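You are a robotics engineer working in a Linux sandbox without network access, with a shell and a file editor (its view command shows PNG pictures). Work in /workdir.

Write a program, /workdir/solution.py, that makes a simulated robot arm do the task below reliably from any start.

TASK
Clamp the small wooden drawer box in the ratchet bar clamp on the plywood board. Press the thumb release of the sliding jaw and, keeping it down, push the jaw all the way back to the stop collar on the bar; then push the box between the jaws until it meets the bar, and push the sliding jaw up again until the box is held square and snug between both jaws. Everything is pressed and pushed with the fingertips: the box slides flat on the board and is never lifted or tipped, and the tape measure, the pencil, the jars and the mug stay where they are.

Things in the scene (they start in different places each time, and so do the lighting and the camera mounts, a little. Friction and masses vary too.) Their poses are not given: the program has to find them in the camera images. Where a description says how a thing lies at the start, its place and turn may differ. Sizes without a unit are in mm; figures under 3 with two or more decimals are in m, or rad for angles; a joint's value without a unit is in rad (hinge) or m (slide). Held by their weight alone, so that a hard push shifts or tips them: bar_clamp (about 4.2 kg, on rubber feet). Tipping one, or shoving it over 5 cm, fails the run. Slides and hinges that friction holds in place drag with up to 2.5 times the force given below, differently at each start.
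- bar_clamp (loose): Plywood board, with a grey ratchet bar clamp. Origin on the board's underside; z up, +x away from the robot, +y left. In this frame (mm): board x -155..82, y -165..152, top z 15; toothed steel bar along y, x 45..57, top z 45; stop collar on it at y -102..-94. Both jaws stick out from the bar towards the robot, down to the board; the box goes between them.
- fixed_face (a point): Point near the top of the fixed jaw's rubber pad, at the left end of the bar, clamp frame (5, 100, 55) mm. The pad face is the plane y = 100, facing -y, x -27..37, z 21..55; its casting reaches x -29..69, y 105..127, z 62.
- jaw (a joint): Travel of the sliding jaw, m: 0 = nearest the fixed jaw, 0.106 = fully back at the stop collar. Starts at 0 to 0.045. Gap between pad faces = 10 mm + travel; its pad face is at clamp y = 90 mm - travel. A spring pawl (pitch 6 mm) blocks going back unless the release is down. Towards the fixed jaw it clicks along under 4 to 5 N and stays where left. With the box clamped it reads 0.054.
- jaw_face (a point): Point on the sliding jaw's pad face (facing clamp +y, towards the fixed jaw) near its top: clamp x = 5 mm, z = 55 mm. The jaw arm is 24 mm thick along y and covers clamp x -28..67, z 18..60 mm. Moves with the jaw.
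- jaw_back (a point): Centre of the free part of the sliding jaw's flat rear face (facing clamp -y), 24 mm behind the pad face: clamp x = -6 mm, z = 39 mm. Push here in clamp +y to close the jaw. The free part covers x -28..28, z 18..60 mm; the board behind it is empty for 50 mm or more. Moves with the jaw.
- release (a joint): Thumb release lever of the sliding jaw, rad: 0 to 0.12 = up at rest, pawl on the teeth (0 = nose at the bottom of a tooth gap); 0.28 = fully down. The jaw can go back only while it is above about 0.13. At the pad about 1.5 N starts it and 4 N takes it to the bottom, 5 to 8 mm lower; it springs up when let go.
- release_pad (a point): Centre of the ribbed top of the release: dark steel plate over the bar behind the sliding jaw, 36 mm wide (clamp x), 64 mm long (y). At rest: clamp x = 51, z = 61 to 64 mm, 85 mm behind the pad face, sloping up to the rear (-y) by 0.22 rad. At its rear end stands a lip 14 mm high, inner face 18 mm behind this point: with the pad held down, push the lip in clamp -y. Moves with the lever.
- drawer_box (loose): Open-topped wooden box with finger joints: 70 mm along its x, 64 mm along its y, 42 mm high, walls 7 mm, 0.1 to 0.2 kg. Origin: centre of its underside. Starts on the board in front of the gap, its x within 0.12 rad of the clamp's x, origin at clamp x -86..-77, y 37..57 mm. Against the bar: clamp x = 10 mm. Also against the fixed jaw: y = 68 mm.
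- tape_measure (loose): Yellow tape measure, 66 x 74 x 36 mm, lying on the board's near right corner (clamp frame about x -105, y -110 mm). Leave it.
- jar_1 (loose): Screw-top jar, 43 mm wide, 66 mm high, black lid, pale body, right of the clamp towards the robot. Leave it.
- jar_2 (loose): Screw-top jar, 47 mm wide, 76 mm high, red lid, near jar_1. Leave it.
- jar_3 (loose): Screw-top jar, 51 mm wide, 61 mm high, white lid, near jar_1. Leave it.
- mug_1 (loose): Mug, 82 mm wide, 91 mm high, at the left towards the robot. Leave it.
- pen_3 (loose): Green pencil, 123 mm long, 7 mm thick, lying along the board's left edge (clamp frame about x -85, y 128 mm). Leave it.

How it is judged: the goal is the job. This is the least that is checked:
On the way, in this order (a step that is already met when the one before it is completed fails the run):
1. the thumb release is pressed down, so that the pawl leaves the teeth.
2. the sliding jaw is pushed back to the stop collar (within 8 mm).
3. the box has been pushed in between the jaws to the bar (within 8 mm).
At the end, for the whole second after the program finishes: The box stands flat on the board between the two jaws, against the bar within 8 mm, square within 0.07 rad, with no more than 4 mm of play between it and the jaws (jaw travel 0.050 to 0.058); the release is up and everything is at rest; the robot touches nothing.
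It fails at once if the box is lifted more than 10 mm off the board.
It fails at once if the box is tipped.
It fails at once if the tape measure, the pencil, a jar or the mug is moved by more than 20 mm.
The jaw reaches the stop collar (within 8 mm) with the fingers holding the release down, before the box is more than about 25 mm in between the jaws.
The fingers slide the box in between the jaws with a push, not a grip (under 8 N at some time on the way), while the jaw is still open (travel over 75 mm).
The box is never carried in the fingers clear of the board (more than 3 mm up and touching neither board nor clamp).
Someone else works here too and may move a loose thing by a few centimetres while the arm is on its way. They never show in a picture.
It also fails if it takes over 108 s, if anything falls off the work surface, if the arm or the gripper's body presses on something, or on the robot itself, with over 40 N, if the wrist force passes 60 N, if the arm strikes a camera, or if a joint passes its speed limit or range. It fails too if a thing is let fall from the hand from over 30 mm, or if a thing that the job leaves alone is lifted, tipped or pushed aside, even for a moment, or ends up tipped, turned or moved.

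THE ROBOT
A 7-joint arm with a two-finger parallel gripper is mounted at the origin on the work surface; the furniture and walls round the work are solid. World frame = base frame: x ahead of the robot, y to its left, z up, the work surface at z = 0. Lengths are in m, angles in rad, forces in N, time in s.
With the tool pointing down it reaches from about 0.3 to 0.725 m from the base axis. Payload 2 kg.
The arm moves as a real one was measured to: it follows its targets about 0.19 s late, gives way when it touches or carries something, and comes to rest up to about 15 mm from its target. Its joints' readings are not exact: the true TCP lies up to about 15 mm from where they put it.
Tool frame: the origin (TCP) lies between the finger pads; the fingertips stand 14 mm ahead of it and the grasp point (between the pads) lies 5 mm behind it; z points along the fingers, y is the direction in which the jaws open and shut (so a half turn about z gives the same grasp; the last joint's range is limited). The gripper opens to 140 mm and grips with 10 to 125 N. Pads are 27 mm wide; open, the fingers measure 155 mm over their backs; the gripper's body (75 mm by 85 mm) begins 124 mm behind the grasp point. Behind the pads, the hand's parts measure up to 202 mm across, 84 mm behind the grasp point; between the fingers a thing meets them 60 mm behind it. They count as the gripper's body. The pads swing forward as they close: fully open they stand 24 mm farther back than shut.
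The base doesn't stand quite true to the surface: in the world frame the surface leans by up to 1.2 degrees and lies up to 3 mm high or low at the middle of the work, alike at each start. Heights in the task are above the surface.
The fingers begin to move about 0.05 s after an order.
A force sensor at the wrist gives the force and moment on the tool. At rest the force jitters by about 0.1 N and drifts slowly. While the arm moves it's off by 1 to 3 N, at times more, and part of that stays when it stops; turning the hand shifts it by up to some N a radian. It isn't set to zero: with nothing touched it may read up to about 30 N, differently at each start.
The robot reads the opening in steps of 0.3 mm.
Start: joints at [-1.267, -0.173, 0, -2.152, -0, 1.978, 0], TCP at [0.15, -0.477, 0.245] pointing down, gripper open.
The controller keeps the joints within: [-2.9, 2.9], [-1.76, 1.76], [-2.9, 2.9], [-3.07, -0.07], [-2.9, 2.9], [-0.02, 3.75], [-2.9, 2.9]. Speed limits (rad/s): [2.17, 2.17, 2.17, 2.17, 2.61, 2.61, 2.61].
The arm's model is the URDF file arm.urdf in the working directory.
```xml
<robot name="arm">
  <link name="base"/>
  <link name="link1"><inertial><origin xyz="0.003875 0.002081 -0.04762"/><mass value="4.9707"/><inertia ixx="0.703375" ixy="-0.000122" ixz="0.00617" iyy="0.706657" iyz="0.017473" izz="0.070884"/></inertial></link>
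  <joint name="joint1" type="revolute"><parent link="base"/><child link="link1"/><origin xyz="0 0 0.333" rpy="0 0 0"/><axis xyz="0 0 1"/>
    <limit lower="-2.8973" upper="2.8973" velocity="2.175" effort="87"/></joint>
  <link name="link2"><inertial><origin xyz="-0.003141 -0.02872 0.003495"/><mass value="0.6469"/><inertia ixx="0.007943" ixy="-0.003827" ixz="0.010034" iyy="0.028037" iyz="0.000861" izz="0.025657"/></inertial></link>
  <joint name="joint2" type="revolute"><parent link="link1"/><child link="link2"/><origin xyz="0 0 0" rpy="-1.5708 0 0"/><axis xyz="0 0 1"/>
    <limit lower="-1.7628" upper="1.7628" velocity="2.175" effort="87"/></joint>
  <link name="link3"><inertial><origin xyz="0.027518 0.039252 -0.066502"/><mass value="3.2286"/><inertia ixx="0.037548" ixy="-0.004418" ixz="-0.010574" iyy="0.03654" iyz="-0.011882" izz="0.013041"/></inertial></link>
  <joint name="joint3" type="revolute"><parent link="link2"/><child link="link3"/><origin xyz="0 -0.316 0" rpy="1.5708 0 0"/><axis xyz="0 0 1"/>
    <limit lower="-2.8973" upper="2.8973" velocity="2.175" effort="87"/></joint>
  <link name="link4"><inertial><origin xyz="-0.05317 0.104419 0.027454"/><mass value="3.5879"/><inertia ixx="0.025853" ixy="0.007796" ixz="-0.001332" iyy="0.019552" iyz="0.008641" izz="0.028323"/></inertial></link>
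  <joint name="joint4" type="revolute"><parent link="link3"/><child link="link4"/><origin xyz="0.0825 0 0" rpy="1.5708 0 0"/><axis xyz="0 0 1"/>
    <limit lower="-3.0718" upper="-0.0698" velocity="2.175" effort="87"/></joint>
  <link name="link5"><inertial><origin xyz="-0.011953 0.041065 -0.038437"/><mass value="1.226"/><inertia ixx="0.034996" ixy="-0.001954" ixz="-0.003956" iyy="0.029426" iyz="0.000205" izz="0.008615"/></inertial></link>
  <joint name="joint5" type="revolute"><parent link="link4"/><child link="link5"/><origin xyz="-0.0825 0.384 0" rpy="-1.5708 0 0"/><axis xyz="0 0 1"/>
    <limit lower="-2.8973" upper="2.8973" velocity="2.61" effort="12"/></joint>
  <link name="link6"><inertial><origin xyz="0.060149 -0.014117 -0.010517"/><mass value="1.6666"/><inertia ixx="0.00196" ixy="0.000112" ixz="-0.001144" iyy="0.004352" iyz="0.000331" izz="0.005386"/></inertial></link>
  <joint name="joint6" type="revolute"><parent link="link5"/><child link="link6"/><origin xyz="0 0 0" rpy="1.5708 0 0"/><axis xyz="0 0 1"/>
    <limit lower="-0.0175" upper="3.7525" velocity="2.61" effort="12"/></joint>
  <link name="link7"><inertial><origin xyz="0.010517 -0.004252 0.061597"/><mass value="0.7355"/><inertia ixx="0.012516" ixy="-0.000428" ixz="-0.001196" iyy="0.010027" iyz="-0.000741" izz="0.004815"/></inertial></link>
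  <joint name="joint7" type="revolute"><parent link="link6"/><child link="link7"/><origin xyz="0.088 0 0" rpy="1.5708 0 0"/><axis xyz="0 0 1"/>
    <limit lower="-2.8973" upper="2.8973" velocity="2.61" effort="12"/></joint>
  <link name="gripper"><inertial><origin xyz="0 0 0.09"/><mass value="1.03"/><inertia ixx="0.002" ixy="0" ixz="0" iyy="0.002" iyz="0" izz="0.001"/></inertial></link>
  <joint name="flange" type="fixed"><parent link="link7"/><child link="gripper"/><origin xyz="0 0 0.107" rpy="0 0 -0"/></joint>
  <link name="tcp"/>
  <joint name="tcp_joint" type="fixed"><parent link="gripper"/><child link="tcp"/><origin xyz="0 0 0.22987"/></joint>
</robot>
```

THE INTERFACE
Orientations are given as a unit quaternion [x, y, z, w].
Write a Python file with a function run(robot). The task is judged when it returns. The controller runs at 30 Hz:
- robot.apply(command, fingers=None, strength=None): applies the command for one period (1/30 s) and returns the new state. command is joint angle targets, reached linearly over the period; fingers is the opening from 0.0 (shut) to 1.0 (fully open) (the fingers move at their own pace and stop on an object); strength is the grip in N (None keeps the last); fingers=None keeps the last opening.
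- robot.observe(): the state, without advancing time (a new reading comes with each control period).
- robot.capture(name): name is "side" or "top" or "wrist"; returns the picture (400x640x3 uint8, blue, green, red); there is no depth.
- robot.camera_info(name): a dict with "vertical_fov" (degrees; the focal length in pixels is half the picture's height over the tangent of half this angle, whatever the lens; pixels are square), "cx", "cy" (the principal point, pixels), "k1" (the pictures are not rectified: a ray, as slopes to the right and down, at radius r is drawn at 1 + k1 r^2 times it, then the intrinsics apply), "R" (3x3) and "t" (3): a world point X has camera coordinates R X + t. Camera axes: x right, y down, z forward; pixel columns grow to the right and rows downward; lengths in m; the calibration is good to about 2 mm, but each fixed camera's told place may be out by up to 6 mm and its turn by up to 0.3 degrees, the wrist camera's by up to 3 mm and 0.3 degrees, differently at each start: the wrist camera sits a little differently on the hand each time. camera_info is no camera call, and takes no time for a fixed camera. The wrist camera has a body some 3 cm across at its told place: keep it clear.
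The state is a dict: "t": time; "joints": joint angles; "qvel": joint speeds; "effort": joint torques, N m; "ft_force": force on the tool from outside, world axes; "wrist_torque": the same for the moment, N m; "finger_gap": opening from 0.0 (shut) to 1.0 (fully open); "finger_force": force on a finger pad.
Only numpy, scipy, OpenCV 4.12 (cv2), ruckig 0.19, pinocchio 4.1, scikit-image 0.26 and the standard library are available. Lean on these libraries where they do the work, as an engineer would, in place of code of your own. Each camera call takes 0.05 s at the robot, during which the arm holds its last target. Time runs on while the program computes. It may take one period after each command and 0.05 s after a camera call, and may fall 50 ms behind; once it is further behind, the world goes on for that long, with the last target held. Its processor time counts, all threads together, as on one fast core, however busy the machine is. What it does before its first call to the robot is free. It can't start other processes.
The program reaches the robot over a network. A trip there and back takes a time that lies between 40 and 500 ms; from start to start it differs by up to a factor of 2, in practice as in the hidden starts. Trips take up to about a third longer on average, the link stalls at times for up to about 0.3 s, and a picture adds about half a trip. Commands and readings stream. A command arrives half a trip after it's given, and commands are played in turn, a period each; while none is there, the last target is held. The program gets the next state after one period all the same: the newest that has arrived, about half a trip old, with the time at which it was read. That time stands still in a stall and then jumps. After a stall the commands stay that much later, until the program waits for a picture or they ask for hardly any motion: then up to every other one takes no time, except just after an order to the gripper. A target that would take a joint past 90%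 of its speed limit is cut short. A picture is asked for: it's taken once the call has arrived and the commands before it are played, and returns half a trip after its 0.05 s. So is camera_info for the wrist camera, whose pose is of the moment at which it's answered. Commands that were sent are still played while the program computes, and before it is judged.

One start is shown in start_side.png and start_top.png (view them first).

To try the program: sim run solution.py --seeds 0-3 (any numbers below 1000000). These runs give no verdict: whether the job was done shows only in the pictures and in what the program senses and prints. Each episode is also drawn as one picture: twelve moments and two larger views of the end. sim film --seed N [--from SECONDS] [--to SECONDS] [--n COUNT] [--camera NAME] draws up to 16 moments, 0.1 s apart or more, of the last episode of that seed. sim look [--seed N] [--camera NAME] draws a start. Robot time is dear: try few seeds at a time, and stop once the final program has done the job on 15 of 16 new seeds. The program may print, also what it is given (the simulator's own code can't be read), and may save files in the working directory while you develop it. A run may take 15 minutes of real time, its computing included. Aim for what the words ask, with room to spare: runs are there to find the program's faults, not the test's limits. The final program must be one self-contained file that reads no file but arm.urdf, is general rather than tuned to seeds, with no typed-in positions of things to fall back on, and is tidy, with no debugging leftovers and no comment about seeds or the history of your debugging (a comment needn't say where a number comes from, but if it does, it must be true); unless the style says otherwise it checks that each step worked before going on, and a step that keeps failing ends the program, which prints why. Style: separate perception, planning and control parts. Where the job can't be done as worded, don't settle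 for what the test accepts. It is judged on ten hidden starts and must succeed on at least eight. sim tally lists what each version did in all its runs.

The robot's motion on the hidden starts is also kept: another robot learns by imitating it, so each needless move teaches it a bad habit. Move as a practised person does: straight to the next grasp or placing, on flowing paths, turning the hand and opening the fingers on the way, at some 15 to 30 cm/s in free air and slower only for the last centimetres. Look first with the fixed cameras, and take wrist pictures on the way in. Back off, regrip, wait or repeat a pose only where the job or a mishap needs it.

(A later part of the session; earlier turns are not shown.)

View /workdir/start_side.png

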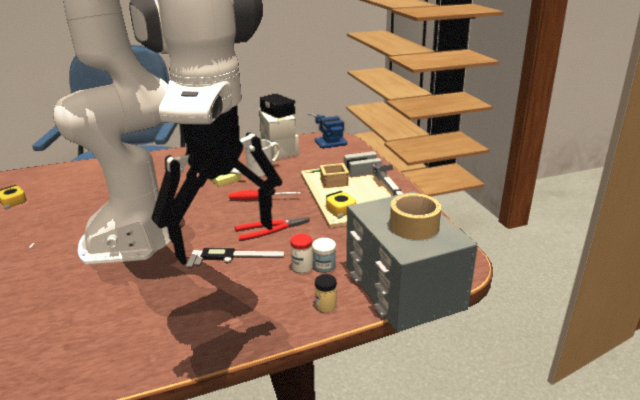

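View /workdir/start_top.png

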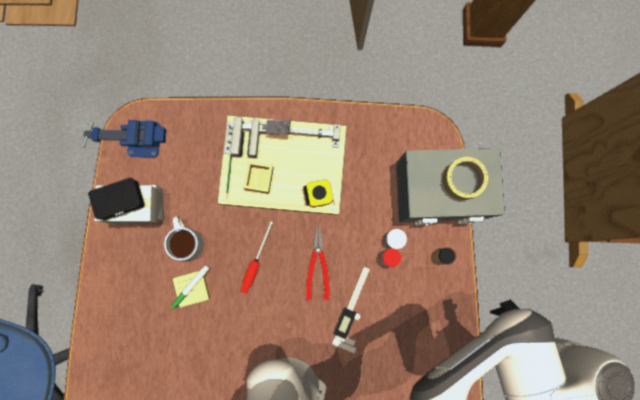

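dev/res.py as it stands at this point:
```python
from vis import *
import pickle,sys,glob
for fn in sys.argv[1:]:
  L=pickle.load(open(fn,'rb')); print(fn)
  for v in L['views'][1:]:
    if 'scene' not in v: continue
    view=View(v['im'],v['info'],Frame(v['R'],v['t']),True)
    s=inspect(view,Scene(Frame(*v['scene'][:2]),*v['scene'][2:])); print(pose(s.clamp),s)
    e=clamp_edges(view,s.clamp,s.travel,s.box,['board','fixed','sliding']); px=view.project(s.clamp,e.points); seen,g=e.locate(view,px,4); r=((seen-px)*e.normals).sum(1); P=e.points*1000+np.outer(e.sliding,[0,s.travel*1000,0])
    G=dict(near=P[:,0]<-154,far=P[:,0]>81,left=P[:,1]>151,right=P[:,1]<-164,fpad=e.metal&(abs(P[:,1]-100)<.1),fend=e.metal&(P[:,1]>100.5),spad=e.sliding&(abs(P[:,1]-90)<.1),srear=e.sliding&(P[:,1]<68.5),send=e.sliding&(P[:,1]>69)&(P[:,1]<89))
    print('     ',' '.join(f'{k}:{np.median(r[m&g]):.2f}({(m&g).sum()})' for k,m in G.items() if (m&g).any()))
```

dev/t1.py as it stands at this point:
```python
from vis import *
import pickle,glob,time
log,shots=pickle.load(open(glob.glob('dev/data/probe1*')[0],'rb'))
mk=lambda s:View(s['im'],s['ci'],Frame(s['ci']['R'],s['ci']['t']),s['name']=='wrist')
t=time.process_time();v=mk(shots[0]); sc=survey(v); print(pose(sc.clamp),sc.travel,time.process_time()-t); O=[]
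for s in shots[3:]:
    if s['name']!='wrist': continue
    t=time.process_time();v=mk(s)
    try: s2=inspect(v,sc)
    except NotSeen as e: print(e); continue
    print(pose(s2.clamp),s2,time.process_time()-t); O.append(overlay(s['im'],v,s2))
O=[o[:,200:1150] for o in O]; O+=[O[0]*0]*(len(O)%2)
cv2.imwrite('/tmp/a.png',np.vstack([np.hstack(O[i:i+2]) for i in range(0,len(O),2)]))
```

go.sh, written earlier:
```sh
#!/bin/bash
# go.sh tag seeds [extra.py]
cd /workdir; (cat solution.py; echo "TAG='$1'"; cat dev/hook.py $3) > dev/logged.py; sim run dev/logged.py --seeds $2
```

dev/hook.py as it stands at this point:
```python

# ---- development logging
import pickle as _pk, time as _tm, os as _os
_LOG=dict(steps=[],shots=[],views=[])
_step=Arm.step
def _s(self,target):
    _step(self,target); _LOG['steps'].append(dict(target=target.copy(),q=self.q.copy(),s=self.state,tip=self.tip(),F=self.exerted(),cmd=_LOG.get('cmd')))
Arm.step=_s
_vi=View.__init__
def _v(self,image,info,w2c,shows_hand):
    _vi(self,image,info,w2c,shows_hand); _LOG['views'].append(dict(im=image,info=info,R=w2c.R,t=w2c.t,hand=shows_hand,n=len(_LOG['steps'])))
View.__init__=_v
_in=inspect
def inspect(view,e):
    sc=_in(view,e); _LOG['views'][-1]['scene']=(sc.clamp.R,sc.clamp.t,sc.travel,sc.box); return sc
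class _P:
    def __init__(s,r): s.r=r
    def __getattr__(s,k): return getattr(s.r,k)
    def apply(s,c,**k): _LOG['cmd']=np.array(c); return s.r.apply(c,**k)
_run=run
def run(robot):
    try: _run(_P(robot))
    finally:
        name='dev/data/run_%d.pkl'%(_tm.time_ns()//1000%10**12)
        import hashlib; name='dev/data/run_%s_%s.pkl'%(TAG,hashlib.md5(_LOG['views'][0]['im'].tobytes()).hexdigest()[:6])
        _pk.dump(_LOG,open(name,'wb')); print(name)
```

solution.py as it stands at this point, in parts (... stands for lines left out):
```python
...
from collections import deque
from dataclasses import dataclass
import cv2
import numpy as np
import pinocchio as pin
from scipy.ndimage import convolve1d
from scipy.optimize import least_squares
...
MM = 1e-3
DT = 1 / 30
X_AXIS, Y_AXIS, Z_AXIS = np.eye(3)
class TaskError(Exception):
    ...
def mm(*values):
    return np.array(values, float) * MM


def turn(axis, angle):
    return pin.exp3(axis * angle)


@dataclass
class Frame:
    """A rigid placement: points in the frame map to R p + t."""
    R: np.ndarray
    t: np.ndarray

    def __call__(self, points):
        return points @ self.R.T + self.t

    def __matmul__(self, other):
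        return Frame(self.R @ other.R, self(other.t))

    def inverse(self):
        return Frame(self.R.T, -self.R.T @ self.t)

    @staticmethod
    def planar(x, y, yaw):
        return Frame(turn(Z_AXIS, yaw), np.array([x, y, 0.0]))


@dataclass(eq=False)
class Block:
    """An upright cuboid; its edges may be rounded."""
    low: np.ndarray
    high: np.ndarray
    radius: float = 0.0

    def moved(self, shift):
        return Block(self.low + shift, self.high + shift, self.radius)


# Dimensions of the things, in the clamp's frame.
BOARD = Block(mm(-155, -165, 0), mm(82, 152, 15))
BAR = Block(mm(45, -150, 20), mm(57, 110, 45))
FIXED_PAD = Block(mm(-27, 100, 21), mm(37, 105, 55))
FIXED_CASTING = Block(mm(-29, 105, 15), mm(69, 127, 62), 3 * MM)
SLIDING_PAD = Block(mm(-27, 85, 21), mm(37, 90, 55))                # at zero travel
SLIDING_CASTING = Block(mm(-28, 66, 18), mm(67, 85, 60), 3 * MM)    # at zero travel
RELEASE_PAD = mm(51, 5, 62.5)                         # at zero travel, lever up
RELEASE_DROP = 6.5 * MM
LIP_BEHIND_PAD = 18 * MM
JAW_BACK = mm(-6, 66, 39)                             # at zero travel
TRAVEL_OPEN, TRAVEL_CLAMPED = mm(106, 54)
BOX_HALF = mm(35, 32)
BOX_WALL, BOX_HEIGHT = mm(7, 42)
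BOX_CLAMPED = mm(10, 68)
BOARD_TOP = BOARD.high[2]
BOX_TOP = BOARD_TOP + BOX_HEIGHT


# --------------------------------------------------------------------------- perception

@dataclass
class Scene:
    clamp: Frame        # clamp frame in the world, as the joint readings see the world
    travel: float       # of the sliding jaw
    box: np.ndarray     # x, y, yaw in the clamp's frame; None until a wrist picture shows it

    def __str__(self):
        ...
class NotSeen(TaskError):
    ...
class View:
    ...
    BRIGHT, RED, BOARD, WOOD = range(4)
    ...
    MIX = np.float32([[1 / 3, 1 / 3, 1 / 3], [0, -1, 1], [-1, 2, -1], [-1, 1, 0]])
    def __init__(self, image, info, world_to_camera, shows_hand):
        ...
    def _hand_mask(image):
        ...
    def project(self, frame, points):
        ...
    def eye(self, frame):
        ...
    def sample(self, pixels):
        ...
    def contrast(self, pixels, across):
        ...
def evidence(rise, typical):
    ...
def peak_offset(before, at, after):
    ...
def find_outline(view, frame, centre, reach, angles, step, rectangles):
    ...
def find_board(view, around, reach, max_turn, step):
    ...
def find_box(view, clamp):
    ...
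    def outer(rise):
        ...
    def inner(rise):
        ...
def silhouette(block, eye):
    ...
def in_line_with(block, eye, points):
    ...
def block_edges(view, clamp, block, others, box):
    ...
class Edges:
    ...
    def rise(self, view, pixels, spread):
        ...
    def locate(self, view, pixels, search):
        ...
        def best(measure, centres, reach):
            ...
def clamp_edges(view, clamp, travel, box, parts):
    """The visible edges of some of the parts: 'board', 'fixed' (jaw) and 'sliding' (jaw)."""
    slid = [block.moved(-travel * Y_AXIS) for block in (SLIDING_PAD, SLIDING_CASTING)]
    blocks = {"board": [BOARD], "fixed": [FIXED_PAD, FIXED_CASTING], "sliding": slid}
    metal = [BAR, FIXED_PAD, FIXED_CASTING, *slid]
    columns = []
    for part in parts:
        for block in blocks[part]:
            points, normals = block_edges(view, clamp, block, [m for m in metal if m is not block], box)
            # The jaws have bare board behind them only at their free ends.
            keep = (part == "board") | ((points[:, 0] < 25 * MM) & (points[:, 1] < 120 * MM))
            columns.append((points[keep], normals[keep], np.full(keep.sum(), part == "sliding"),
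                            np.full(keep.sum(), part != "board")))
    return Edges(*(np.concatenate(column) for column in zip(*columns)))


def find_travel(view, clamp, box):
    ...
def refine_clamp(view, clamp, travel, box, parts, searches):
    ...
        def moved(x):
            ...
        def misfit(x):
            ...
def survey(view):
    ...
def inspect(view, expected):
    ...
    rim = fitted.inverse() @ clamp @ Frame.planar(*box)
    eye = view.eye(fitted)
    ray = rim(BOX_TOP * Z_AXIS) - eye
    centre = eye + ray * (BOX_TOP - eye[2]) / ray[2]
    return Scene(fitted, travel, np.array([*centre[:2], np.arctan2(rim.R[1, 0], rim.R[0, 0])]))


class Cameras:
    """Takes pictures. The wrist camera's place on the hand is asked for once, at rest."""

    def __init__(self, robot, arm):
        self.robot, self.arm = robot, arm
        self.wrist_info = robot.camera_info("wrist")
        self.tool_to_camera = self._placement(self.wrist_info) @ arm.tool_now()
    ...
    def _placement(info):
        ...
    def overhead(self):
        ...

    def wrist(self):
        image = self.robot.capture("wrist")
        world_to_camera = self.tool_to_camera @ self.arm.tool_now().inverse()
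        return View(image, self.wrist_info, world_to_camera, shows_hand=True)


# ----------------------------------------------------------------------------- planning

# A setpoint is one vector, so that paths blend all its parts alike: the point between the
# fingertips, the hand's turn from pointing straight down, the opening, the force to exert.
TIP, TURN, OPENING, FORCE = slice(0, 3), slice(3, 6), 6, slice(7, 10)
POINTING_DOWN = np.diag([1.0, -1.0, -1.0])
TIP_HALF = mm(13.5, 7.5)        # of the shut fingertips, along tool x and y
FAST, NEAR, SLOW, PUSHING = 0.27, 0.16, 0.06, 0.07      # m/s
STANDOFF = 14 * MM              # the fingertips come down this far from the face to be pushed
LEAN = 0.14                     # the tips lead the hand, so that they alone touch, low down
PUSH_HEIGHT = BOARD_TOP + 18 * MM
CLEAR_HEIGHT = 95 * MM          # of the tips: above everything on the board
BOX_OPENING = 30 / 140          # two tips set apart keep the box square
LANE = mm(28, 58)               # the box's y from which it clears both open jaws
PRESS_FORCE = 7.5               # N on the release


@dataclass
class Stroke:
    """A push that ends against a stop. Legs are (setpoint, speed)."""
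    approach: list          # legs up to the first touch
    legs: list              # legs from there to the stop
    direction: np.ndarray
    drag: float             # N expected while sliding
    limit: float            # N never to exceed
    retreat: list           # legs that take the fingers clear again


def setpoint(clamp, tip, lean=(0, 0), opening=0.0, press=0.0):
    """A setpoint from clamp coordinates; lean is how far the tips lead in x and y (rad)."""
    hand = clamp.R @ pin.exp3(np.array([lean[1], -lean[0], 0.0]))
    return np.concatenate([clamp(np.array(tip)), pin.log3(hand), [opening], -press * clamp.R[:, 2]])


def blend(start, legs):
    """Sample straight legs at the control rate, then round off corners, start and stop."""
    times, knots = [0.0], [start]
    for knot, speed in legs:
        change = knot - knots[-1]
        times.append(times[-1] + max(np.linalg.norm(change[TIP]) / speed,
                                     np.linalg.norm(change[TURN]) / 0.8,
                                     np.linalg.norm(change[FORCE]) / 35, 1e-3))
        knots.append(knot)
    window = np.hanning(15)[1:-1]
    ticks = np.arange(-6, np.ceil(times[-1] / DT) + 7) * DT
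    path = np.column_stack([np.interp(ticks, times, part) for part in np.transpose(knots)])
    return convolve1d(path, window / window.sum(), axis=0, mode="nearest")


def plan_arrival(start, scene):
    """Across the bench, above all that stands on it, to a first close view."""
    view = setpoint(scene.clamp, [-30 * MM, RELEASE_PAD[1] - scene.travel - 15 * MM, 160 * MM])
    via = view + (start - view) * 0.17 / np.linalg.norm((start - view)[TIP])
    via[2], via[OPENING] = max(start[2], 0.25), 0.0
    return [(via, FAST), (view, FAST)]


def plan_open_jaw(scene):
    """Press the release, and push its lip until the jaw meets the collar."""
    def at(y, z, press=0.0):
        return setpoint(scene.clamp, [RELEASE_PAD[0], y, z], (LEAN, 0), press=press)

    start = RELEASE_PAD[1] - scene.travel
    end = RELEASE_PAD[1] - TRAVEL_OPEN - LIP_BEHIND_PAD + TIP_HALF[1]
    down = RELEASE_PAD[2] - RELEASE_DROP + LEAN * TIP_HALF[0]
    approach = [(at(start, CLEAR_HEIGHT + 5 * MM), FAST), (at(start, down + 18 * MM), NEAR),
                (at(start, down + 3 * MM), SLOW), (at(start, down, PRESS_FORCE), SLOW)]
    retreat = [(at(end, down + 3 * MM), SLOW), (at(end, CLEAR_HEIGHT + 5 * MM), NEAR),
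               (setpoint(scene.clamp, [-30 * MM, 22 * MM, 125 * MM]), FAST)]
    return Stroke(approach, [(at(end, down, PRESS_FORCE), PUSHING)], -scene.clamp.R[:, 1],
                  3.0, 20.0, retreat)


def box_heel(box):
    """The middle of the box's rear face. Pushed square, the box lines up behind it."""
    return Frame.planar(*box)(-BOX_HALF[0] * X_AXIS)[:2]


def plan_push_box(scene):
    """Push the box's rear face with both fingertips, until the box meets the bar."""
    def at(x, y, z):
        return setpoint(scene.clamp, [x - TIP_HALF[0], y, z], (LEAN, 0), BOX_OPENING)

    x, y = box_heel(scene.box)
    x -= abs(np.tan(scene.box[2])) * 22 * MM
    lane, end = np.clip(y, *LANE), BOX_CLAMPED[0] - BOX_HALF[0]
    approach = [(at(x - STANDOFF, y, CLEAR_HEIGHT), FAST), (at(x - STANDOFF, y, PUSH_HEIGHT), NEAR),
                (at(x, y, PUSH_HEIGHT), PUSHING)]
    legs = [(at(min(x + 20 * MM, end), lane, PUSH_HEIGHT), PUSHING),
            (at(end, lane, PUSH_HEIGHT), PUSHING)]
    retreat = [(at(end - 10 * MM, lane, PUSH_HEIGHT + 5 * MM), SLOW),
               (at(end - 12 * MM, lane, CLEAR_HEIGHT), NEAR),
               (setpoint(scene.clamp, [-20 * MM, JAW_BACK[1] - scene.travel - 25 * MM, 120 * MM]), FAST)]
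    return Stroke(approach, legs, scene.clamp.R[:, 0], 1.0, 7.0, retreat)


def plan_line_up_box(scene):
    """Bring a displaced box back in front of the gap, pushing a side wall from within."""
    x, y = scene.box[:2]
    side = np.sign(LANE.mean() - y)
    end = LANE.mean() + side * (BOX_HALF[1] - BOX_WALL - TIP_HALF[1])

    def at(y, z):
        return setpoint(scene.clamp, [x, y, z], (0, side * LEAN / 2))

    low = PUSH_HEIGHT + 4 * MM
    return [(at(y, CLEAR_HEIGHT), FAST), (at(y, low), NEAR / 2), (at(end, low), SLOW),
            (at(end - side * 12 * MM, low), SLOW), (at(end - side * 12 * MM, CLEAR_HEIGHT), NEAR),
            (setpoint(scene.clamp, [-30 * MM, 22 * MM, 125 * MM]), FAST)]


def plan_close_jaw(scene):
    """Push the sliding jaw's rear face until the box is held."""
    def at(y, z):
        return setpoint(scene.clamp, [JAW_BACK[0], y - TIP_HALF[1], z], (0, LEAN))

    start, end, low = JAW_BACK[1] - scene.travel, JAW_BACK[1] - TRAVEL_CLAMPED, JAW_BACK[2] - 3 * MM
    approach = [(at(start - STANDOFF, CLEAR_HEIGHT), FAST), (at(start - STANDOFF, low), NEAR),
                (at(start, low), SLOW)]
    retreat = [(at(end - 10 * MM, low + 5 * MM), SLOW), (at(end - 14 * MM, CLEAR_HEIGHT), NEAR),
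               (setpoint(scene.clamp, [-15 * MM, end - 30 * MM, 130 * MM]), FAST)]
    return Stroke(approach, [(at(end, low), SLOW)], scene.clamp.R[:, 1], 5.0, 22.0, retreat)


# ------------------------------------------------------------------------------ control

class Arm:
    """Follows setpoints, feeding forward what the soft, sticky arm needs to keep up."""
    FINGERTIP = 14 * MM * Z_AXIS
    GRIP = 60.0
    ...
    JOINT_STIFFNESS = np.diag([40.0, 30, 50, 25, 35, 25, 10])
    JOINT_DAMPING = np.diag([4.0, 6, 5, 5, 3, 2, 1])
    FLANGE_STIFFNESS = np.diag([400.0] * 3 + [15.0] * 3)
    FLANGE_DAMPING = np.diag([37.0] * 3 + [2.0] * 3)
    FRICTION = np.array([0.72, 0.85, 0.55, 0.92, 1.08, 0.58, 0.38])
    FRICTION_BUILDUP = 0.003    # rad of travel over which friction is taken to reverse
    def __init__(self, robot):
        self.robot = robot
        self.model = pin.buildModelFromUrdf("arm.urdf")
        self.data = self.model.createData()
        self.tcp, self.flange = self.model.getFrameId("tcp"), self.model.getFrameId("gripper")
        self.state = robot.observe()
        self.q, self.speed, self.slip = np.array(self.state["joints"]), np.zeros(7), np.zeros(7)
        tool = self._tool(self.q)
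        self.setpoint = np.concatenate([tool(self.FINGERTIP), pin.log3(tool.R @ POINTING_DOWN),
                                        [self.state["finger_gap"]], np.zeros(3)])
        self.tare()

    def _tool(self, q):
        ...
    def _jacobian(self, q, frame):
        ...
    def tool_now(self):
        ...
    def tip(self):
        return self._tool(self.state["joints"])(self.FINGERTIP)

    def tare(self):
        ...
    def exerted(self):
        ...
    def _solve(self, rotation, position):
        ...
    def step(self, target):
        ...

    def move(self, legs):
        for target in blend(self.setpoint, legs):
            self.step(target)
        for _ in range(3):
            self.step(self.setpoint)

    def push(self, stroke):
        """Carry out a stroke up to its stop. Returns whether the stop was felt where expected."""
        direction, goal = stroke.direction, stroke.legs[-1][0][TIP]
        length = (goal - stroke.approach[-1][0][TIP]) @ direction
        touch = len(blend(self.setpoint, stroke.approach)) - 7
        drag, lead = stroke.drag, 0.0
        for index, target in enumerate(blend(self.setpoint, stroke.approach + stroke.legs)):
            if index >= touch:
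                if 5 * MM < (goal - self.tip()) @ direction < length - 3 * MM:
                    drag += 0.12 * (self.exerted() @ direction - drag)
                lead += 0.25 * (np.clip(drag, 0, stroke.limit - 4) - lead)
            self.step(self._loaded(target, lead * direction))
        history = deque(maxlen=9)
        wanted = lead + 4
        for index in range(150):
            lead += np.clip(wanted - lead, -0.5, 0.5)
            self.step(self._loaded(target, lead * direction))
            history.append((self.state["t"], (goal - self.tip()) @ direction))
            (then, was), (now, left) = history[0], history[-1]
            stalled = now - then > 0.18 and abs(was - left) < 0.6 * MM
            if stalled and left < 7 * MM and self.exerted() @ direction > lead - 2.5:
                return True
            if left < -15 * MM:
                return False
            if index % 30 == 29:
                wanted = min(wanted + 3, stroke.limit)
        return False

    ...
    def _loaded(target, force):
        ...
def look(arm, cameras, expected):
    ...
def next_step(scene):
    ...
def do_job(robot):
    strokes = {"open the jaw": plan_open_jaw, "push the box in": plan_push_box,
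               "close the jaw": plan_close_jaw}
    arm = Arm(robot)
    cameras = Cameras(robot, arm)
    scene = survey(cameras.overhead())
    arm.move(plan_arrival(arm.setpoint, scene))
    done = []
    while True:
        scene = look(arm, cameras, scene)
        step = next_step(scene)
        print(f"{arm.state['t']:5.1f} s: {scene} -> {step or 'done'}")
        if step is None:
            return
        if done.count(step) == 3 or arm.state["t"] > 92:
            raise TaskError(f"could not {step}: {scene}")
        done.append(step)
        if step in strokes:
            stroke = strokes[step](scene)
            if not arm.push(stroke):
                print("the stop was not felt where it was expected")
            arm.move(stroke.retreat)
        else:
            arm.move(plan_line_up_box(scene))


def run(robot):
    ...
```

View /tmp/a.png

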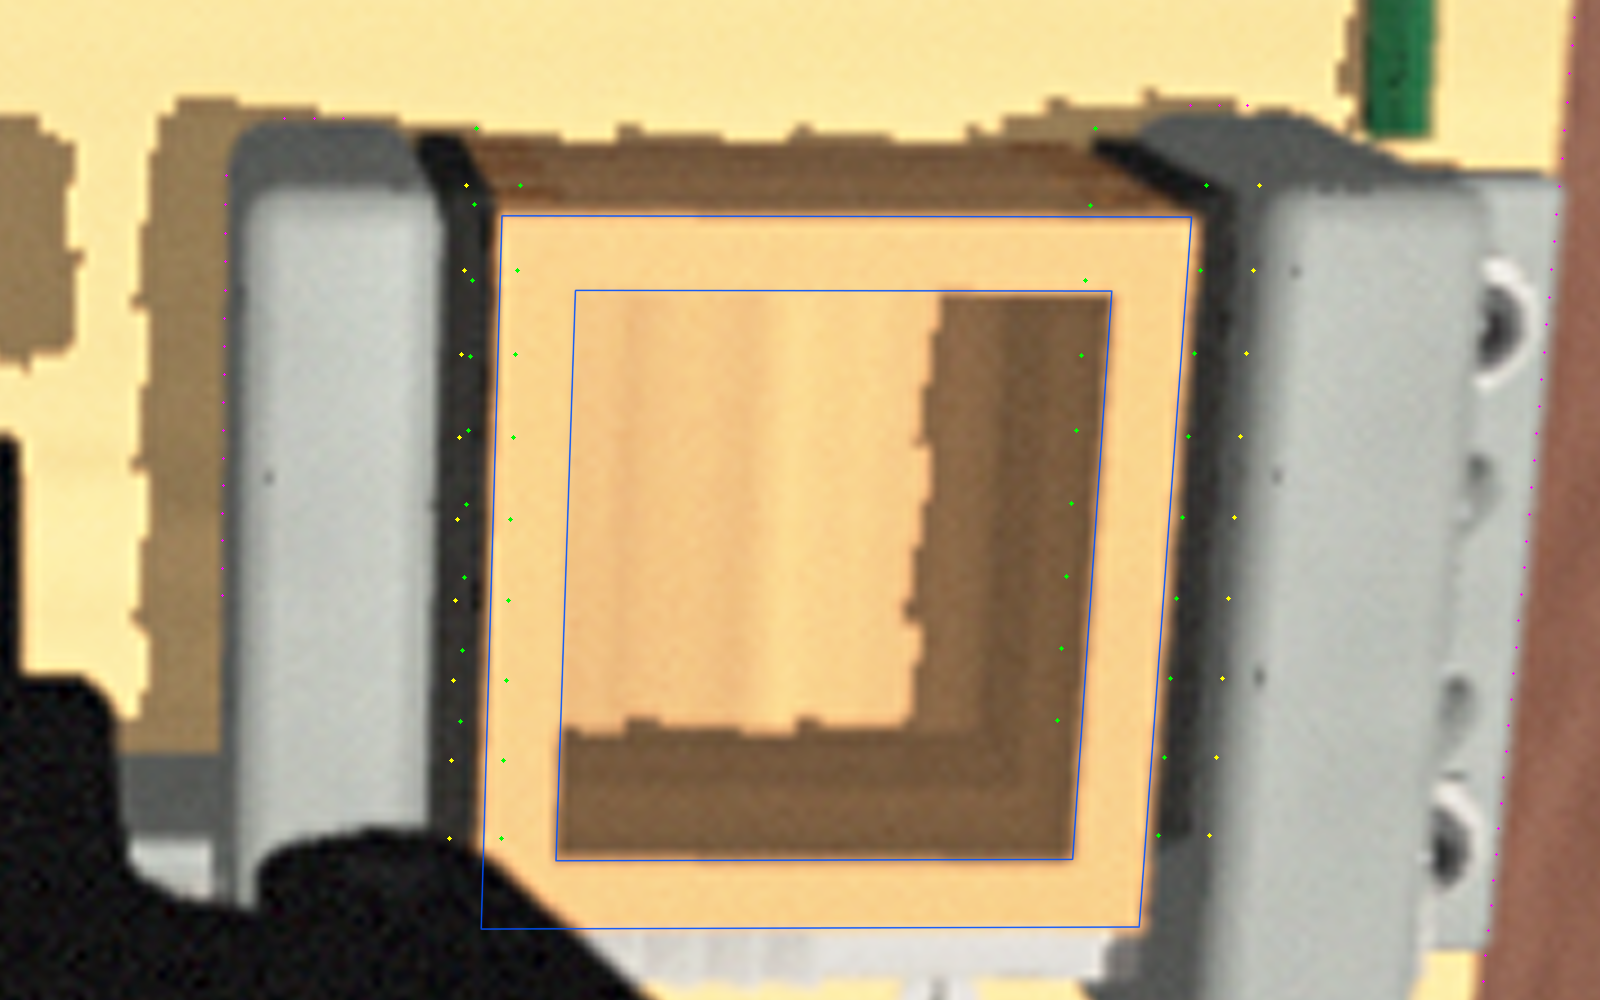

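```bash
cd /workdir; python3 - <<'EOF'
s=open('solution.py').read()
def rep(a,b):
    global s
    assert s.count(a)==1,a
    s=s.replace(a,b)
rep("SLIDING_PAD = Block","FOOT_PLATE = Block(mm(-31, 105, 15), mm(71, 152, 23))\nSLIDING_PAD = Block")
rep("metal = [BAR, FIXED_PAD, FIXED_CASTING, *slid]","metal = [BAR, FOOT_PLATE, FIXED_PAD, FIXED_CASTING, *slid]")
open('solution.py','w').write(s)
EOF
python3 dev/res.py dev/data/run_a_*; python3 dev/t1.py
```

```text
dev/data/run_a_654fc6.pkl
(array([656. ,  60.3,   4.3]), array([-0.0177, -0.0188,  0.0924])) jaw travel 22.9 mm, box at (-78.2, 41.0) mm turned -0.011 rad
      near:-0.02(104) far:0.06(5) left:0.06(41) right:0.00(69) fpad:0.20(17) spad:0.27(27) srear:0.92(16) send:-1.04(3)
(array([655.2,  62.3,   4.5]), array([-0.0089, -0.02  ,  0.0947])) jaw travel 106.7 mm, box at (-78.0, 41.5) mm turned -0.008 rad
      near:-0.03(104) far:0.01(2) left:-0.01(41) right:-0.01(61) fpad:0.02(17) spad:0.38(12) srear:0.18(24) send:0.16(3)
(array([655.2,  60.7,   3.1]), array([-0.0196, -0.0154,  0.0953])) jaw travel 107.7 mm, box at (9.7, 42.7) mm turned -0.003 rad
      near:0.03(104) far:0.28(25) left:0.00(40) right:-0.12(68) fpad:0.32(17) spad:0.18(26) srear:0.54(11) send:-1.19(3)
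(array([655.4,  59.1,   2.9]), array([-0.0095, -0.0158,  0.0904])) jaw travel 54.2 mm, box at (9.9, 67.9) mm turned -0.003 rad
      near:0.01(104) far:0.35(16) left:-0.07(41) right:-0.05(69) srear:-0.12(4) send:-1.03(3)
(array([642.8,  68.8,   0. ]), array([0.    , 0.    , 0.1021])) 0.024 0.06453503500000002
(array([657.5,  58.1,   6.9]), array([-0.014 , -0.0164,  0.09  ])) jaw travel 22.5 mm, box at (-78.0, 41.1) mm turned -0.008 rad 0.0990702950000002
(array([656. ,  59.4,   6.1]), array([-0.0123, -0.0199,  0.0937])) jaw travel 22.3 mm, box at (-78.1, 41.6) mm turned -0.008 rad 0.09769259200000002
(array([654.6,  61.7,   6.4]), array([-0.0112, -0.0199,  0.0952])) jaw travel 22.5 mm, box at (-77.6, 41.4) mm turned -0.009 rad 0.09658783199999998
(array([653.5,  65.1,  10.4]), array([ 0.0045, -0.0189,  0.0968])) jaw travel 21.8 mm, box at (-76.8, 42.7) mm turned -0.009 rad 0.0852754990000002
(array([655.4,  60. ,   6.7]), array([-0.0286, -0.0224,  0.0924])) jaw travel 23.8 mm, box at (-77.9, 40.2) mm turned -0.010 rad 0.08629402900000005
```

```bash
cd /workdir; python3 - <<'EOF'
s=open('solution.py').read()
def rep(a,b):
    global s
    assert s.count(a)==1,a
    s=s.replace(a,b)
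rep("LIP_BEHIND_PAD = 18 * MM\n","")
rep("RELEASE_DROP = 6.5 * MM\n","LIP_FOOT_PRESSED = mm(51, -16, 53)                    # at zero travel, lever down\n")
rep("BOX_TOP = BOARD_TOP + BOX_HEIGHT\n","""BOX_TOP = BOARD_TOP + BOX_HEIGHT

# The shut fingertips, in the tool's frame.
FINGERTIP = mm(0, 0, 14)
TIP_HALF = mm(13.5, 7.5)
""")
rep("TIP_HALF = mm(13.5, 7.5)        # of the shut fingertips, along tool x and y\n","")
rep("    FINGERTIP = 14 * MM * Z_AXIS\n","")
s=s.replace("self.FINGERTIP","FINGERTIP")
a=s.index("class Cameras:"); b=s.index("# ------------------------------------------------------------------------",a)
s=s[:a]+'''def find_fingertips(view, near):
    """The pixel at the middle of the shut fingertips' end, or None if they don't stand out."""
    u, v = np.round(near).astype(int)
    patch = view.smooth[v - 16:v + 20, u - 28:u + 29].mean(2)
    dark = patch < (patch.min() + np.median(patch[0])) / 2
    widths = dark.sum(1)
    row = np.argmax(widths > 10)
    if not 0 < row < len(dark) - 3 or not 18 <= widths[row + 2] <= 30:
        return None
    return np.array([u - 28 + np.flatnonzero(dark[row + 2]).mean(), v - 16 + row - 0.5])


class Cameras:
    """Takes pictures, and keeps the wrist camera's place on the hand."""

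    def __init__(self, robot, arm):
        self.robot, self.arm = robot, arm
        self.wrist_info = robot.camera_info("wrist")
        self.tool_to_camera = self._placement(self.wrist_info) @ arm.tool_now()
        self.trued = False

    @staticmethod
    def _placement(info):
        return Frame(np.array(info["R"]), np.array(info["t"]))

    def overhead(self):
        info = self.robot.camera_info("top")
        return View(self.robot.capture("top"), info, self._placement(info), shows_hand=False)

    def wrist(self):
        """A picture with the arm at rest and the fingers shut."""
        image = self.robot.capture("wrist")
        tool = self.arm.tool_now()
        view = View(image, self.wrist_info, self.tool_to_camera @ tool.inverse(), shows_hand=True)
        if not self.trued:
            self._true_up(view, tool)
        return view

    def _true_up(self, view, tool):
        """Shift the camera's told place so that the fingertips are where the picture has them."""
        edge = FINGERTIP - TIP_HALF[0] * X_AXIS
        told = view.project(tool, edge)
        seen = find_fingertips(view, told)
        if seen is not None:
            self.tool_to_camera.t[:2] += (seen - told) / view.focal * self.tool_to_camera(edge)[2]
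            view.world_to_camera = self.tool_to_camera @ tool.inverse()
            self.trued = True


'''+s[b:]
rep("np.linalg.norm(change[FORCE]) / 35","np.linalg.norm(change[FORCE]) / 50")
rep("PRESS_FORCE = 7.5 ","PRESS_FORCE = 7.0 ")
a=s.index("@dataclass\nclass Stroke"); b=s.index("def setpoint(")
s=s[:a]+'''@dataclass
class Stroke:
    """A push that ends against a stop. Legs are (setpoint, speed); forces are in N."""
    approach: list          # legs up to the first touch
    legs: list              # legs from there to the stop
    direction: np.ndarray
    drag: float             # expected while sliding
    seating: float          # added to the drag at the stop
    limit: float            # of the two together
    back_off: float         # how far to draw back before lifting
    view: np.ndarray        # setpoint from which to check the result, on the way to the next step


'''+s[b:]
a=s.index("def plan_open_jaw"); b=s.index("def box_heel")
s=s[:a]+'''def view_over_gap(scene):
    return setpoint(scene.clamp, mm(-30, 22, 125))


def plan_open_jaw(scene):
    """Press the release, and push its lip until the jaw meets the collar."""
    def at(y, z, press=0.0):
        return setpoint(scene.clamp, [RELEASE_PAD[0], y, z + LEAN * TIP_HALF[0]], (LEAN, 0), press=press)

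    start = RELEASE_PAD[1] - scene.travel
    end, down = LIP_FOOT_PRESSED[1] - TRAVEL_OPEN + TIP_HALF[1], LIP_FOOT_PRESSED[2]
    approach = [(at(start, CLEAR_HEIGHT), FAST), (at(start, RELEASE_PAD[2] + 10 * MM), NEAR),
                (at(start, down + 3 * MM), SLOW), (at(start, down, PRESS_FORCE), SLOW / 6)]
    return Stroke(approach, [(at(end, down, PRESS_FORCE), PUSHING)], -scene.clamp.R[:, 1],
                  drag=4.5, seating=5.0, limit=20.0, back_off=0.0, view=view_over_gap(scene))


'''+s[b:]
a=s.index("    retreat = [(at(end - 10 * MM, lane"); b=s.index("def plan_line_up_box")
s=s[:a]+'''    view = setpoint(scene.clamp, [-20 * MM, JAW_BACK[1] - scene.travel - 22 * MM, 120 * MM])
    return Stroke(approach, legs, scene.clamp.R[:, 0],
                  drag=1.0, seating=3.5, limit=7.0, back_off=10 * MM, view=view)


'''+s[b:]
rep("            (setpoint(scene.clamp, [-30 * MM, 22 * MM, 125 * MM]), FAST)]\n","            (view_over_gap(scene), FAST)]\n")
a=s.index("    retreat = [(at(end - 10 * MM, low"); b=s.index("# ------------------------------------------------------------------------",a)
s=s[:a]+'''    view = setpoint(scene.clamp, [-15 * MM, end - 22 * MM, 130 * MM])
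    return Stroke(approach, [(at(end, low), SLOW)], scene.clamp.R[:, 1],
                  drag=7.5, seating=6.0, limit=22.0, back_off=8 * MM, view=view)


def plan_retreat(scene, stroke, tip):
    """From where the tips ended up: ease off, lift clear and go on to the stroke's view."""
    up = scene.clamp.R[:, 2]
    eased = stroke.legs[-1][0].copy()
    eased[TIP], eased[FORCE] = tip - stroke.back_off * stroke.direction + 4 * MM * up, 0
    lifted = eased.copy()
    lifted[TIP] += up * max(CLEAR_HEIGHT - scene.clamp.inverse()(eased[TIP])[2], 0)
    return [(eased, SLOW), (lifted, NEAR), (stroke.view, FAST)]


'''+s[b:]
a=s.index("    def push(self, stroke):"); b=s.index("# ------------------------------------------------------------------------",a)
s=s[:a]+'''
class Pusher:
    """Carries out one stroke, adding to its path the force that the sliding thing takes."""
    OVERLOAD = 8.0      # N beyond the stroke's limit at which it is broken off

    def __init__(self, arm, stroke):
        self.arm, self.stroke = arm, stroke
        self.goal = stroke.legs[-1][0]
        self.length = (self.goal - stroke.approach[-1][0])[TIP] @ stroke.direction
        self.drag, self.lead = stroke.drag, 0.0
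        self.press_share = 1.0

    def run(self):
        """Returns whether the stop was felt where it should be."""
        return self._slide() and self._seat()

    def _left(self):
        return (self.goal[TIP] - self.arm.tip()) @ self.stroke.direction

    def _step(self, target, wanted):
        """One period: learn from the force felt while sliding, and lean in towards wanted."""
        felt, press = self.arm.exerted(), self.goal[FORCE]
        if 5 * MM < self._left() < self.length - 3 * MM:
            self.drag += 0.12 * (felt @ self.stroke.direction - self.drag)
            if press.any():
                shortfall = 1 - felt @ press / (press @ press)
                self.press_share = np.clip(self.press_share + shortfall * DT, 0.7, 1.6)
        self.lead += np.clip(np.clip(wanted, 0, self.stroke.limit) - self.lead, -0.7, 0.7)
        target = target.copy()
        target[FORCE] = self.press_share * target[FORCE] + self.lead * self.stroke.direction
        self.arm.step(target)

    def _slide(self):
        stroke, start = self.stroke, self.arm.setpoint
        touch = len(blend(start, stroke.approach)) - BLEND_HALF
        for index, target in enumerate(blend(start, stroke.approach + stroke.legs)):
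            self._step(target, min(self.drag, stroke.limit - stroke.seating) if index >= touch else 0)
            if np.linalg.norm(self.arm.exerted() - self.goal[FORCE]) > stroke.limit + self.OVERLOAD:
                return False
        return True

    def _seat(self):
        """Lean on the stop until the tips stand still under more force than sliding took."""
        history = deque(maxlen=8)
        for index in range(int(4 / DT)):
            firmer = 3.0 * int(index * DT / 1.4)
            self._step(self.goal, self.drag + self.stroke.seating + firmer)
            history.append((self.arm.state["t"], self._left()))
            (then, was), (now, left) = history[0], history[-1]
            surplus = self.arm.exerted() @ self.stroke.direction - self.drag
            if now - then > 0.16 and abs(was - left) < 0.6 * MM and left < 7 * MM \\
                    and surplus > 0.45 * self.stroke.seating:
                return True
            if left < -15 * MM:
                break
        return False


'''+s[b:]
rep('''    window = np.hanning(15)[1:-1]
    ticks = np.arange(-6, np.ceil(times[-1] / DT) + 7) * DT''','''    window = np.hanning(2 * BLEND_HALF + 1)
    ticks = np.arange(1 - BLEND_HALF, np.ceil(times[-1] / DT) + BLEND_HALF) * DT''')
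rep("STANDOFF = 14","BLEND_HALF = 7                  # periods before and after a corner over which it is rounded\nSTANDOFF = 14")
rep("if not arm.push(stroke):","if not Pusher(arm, stroke).run():")
rep("arm.move(stroke.retreat)","arm.move(plan_retreat(scene, stroke, arm.tip()))")
open('solution.py','w').write(s)
h=open('dev/hook.py').read()
h=h.replace("_LOG['views'][-1]['scene']=","_LOG['views'][-1].update(R=view.world_to_camera.R,t=view.world_to_camera.t); _LOG['views'][-1]['scene']=")
h+='''
_pr=Pusher.run
def _p(self):
    t0=self.arm.state['t']; ok=_pr(self); C=Frame(*_LOG['views'][-1]['scene'][:2]).inverse()
    print('      push',ok,'dur %.1f drag %.1f lead %.1f share %.2f'%(self.arm.state['t']-t0,self.drag,self.lead,self.press_share),'tip err',np.round(C.R@(self.arm.tip()-self.goal[TIP])*1000,1),'F',np.round(C.R@self.arm.exerted(),1)); return ok
Pusher.run=_p
_in2=inspect
def inspect(view,e):
    sc=_in2(view,e); print('      clamp',np.round(sc.clamp.t*1000,1),np.round(pin.log3(sc.clamp.R),3),'shift',np.round((sc.clamp.t-e.clamp.t)*1000,1)); return sc
_ff=find_fingertips
def find_fingertips(v,n):
    r=_ff(v,n); print('      tips',None if r is None else np.round(r-n,1)); return r
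'''
open('dev/hook.py','w').write(h)
EOF
dev/go.sh b 1-4
```

```text
seed 1: ran (23.14 s, 0.44 s of it while the program computed)
  peaks (forces smoothed over 0.04 s; joint_speed as a share of its limit): {'wrist_N': 14.42, 'joint_speed': 0.56}
  printed:
          tips [-3.4  4.9]
          clamp [606.3  64.7   4.4] [-0.004 -0.02   0.147] shift [ 18.3 -15.5   4.4]
      4.5 s: jaw travel 7.4 mm, box at (-83.6, 45.1) mm turned -0.017 rad -> open the jaw
          push True dur 4.1 drag 5.6 lead 10.6 share 0.83 tip err [-0.7 -2.  -2.7] F [  0.2 -10.1  -6.2]
          clamp [605.6  66.3   4.1] [-0.004 -0.022  0.149] shift [-0.8  1.6 -0.3]
     10.8 s: jaw travel 106.4 mm, box at (-83.7, 45.0) mm turned -0.017 rad -> push the box in
          push True dur 3.4 drag 1.2 lead 4.7 share 1.00 tip err [-1.1 -0.5  0.1] F [ 2.9  0.2 -2.1]
          clamp [605.4  64.7   1.9] [-0.009 -0.011  0.147] shift [-0.2 -1.6 -2.2]
     16.4 s: jaw travel 106.5 mm, box at (10.0, 47.1) mm turned 0.002 rad -> close the jaw
          push True dur 3.1 drag 9.8 lead 15.8 share 1.00 tip err [ 0.7  2.9 -1.1] F [-0.9 15.2 -0.1]
          clamp [605.3  65.4   2.6] [-0.005 -0.018  0.147] shift [-0.1  0.7  0.7]
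     21.6 s: jaw travel 54.3 mm, box at (9.9, 67.9) mm turned -0.003 rad -> done
    dev/data/run_b_edba3e.pkl
seed 2: ran (21.8 s, 0.4 s of it while the program computed)
  peaks (forces smoothed over 0.04 s; joint_speed as a share of its limit): {'wrist_N': 16.84, 'joint_speed': 0.54}
  printed:
          tips [0.7 5.9]
          clamp [590.4   4.8   3. ] [-0.01  -0.014 -0.165] shift [  8.1 -10.4   3. ]
      4.0 s: jaw travel 40.3 mm, box at (-81.3, 50.2) mm turned -0.103 rad -> open the jaw
          push True dur 3.4 drag 6.3 lead 11.3 share 0.70 tip err [-0.  -2.7 -1.5] F [ 0.3 -9.2 -5.5]
          clamp [589.9   7.1   2.5] [-0.003 -0.016 -0.165] shift [-0.5  2.2 -0.5]
      9.6 s: jaw travel 107.0 mm, box at (-81.3, 50.2) mm turned -0.107 rad -> push the box in
          push True dur 3.3 drag 0.5 lead 4.0 share 1.00 tip err [-2.7 -1.1 -1.2] F [ 2.5 -0.1 -1.3]
          clamp [589.4   5.    1.5] [-0.001 -0.009 -0.165] shift [-0.5 -2.1 -0.9]
     15.1 s: jaw travel 106.5 mm, box at (10.1, 56.6) mm turned 0.001 rad -> close the jaw
          push True dur 3.1 drag 10.0 lead 16.0 share 1.00 tip err [-0.9  2.3 -0.9] F [ 0.9 15.8 -2.5]
          clamp [589.7   5.8   2. ] [ 0.003 -0.017 -0.165] shift [0.3 0.9 0.4]
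     20.2 s: jaw travel 54.3 mm, box at (9.8, 68.1) mm turned -0.004 rad -> done
    dev/data/run_b_feebe8.pkl
seed 3: ran (24.32 s, 0.43 s of it while the program computed)
  peaks (forces smoothed over 0.04 s; joint_speed as a share of its limit): {'wrist_N': 15.04, 'joint_speed': 0.58}
  printed:
          tips [-0.4  2.9]
          clamp [621.8  50.8   5.1] [-0.011 -0.022  0.013] shift [13.8 -4.4  5.1]
      4.7 s: jaw travel 14.2 mm, box at (-85.6, 45.1) mm turned -0.093 rad -> open the jaw
          push True dur 4.2 drag 3.3 lead 8.3 share 0.96 tip err [-0.9 -2.3 -4.3] F [-0.1 -8.9 -5.8]
          clamp [621.1  52.6   4.8] [-0.006 -0.021  0.015] shift [-0.7  1.8 -0.3]
     11.4 s: jaw travel 106.5 mm, box at (-85.8, 45.0) mm turned -0.074 rad -> push the box in
          push True dur 3.8 drag 0.7 lead 4.2 share 1.00 tip err [-1.4 -0.9 -0.4] F [ 5.4  0.3 -1.1]
          clamp [620.8  50.8   3.1] [-0.006 -0.013  0.014] shift [-0.3 -1.9 -1.6]
     17.4 s: jaw travel 106.4 mm, box at (10.2, 49.4) mm turned -0.002 rad -> close the jaw
          push True dur 3.2 drag 7.9 lead 13.9 share 1.00 tip err [-0.1  2.7 -0.8] F [ 0.8 12.8 -1.5]
          clamp [621.2  50.5   3.6] [-0.009 -0.018  0.011] shift [ 0.4 -0.3  0.4]
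     22.7 s: jaw travel 54.5 mm, box at (9.9, 67.6) mm turned -0.003 rad -> done
    dev/data/run_b_928355.pkl
seed 4: ran (23.15 s, 0.43 s of it while the program computed)
  peaks (forces smoothed over 0.04 s; joint_speed as a share of its limit): {'wrist_N': 17.59, 'joint_speed': 0.63}
  printed:
          tips [-0.4  0.9]
          clamp [651.8  88.1   0.9] [-0.006 -0.019 -0.019] shift [20.8 -7.7  0.9]
      4.9 s: jaw travel 17.4 mm, box at (-80.7, 45.5) mm turned 0.024 rad -> open the jaw
          push True dur 3.7 drag 3.4 lead 8.4 share 0.70 tip err [-0.3  2.7  0.9] F [ 1.5 -6.2 -7.2]
          clamp [651.1  89.3   1.1] [-0.002 -0.02  -0.017] shift [-0.7  1.2  0.2]
     10.8 s: jaw travel 106.5 mm, box at (-80.5, 45.7) mm turned 0.047 rad -> push the box in
          push True dur 3.5 drag 0.6 lead 4.1 share 1.00 tip err [-2.4 -1.3 -1. ] F [ 2.7 -0.1 -0.5]
          clamp [6.516e+02 8.830e+01 3.000e-01] [-0.016 -0.014 -0.017] shift [ 0.4 -1.  -0.8]
     16.4 s: jaw travel 107.7 mm, box at (9.5, 45.2) mm turned -0.005 rad -> close the jaw
          push True dur 3.1 drag 7.0 lead 13.0 share 1.00 tip err [-0.6  1.3 -0.4] F [ 1.  12.3 -2.1]
          clamp [ 6.516e+02  8.730e+01 -3.000e-01] [-0.012 -0.018 -0.021] shift [ 0.  -1.  -0.6]
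     21.5 s: jaw travel 55.8 mm, box at (9.7, 67.3) mm turned -0.000 rad -> done
    dev/data/run_b_e89f60.pkl
seed 1 drawn, picture: /workdir/pics/film_6_1.png
seed 2 drawn, picture: /workdir/pics/film_6_2.png
seed 3 drawn, picture: /workdir/pics/film_6_3.png
seed 4 drawn, picture: /workdir/pics/film_6_4.png
4 run
```

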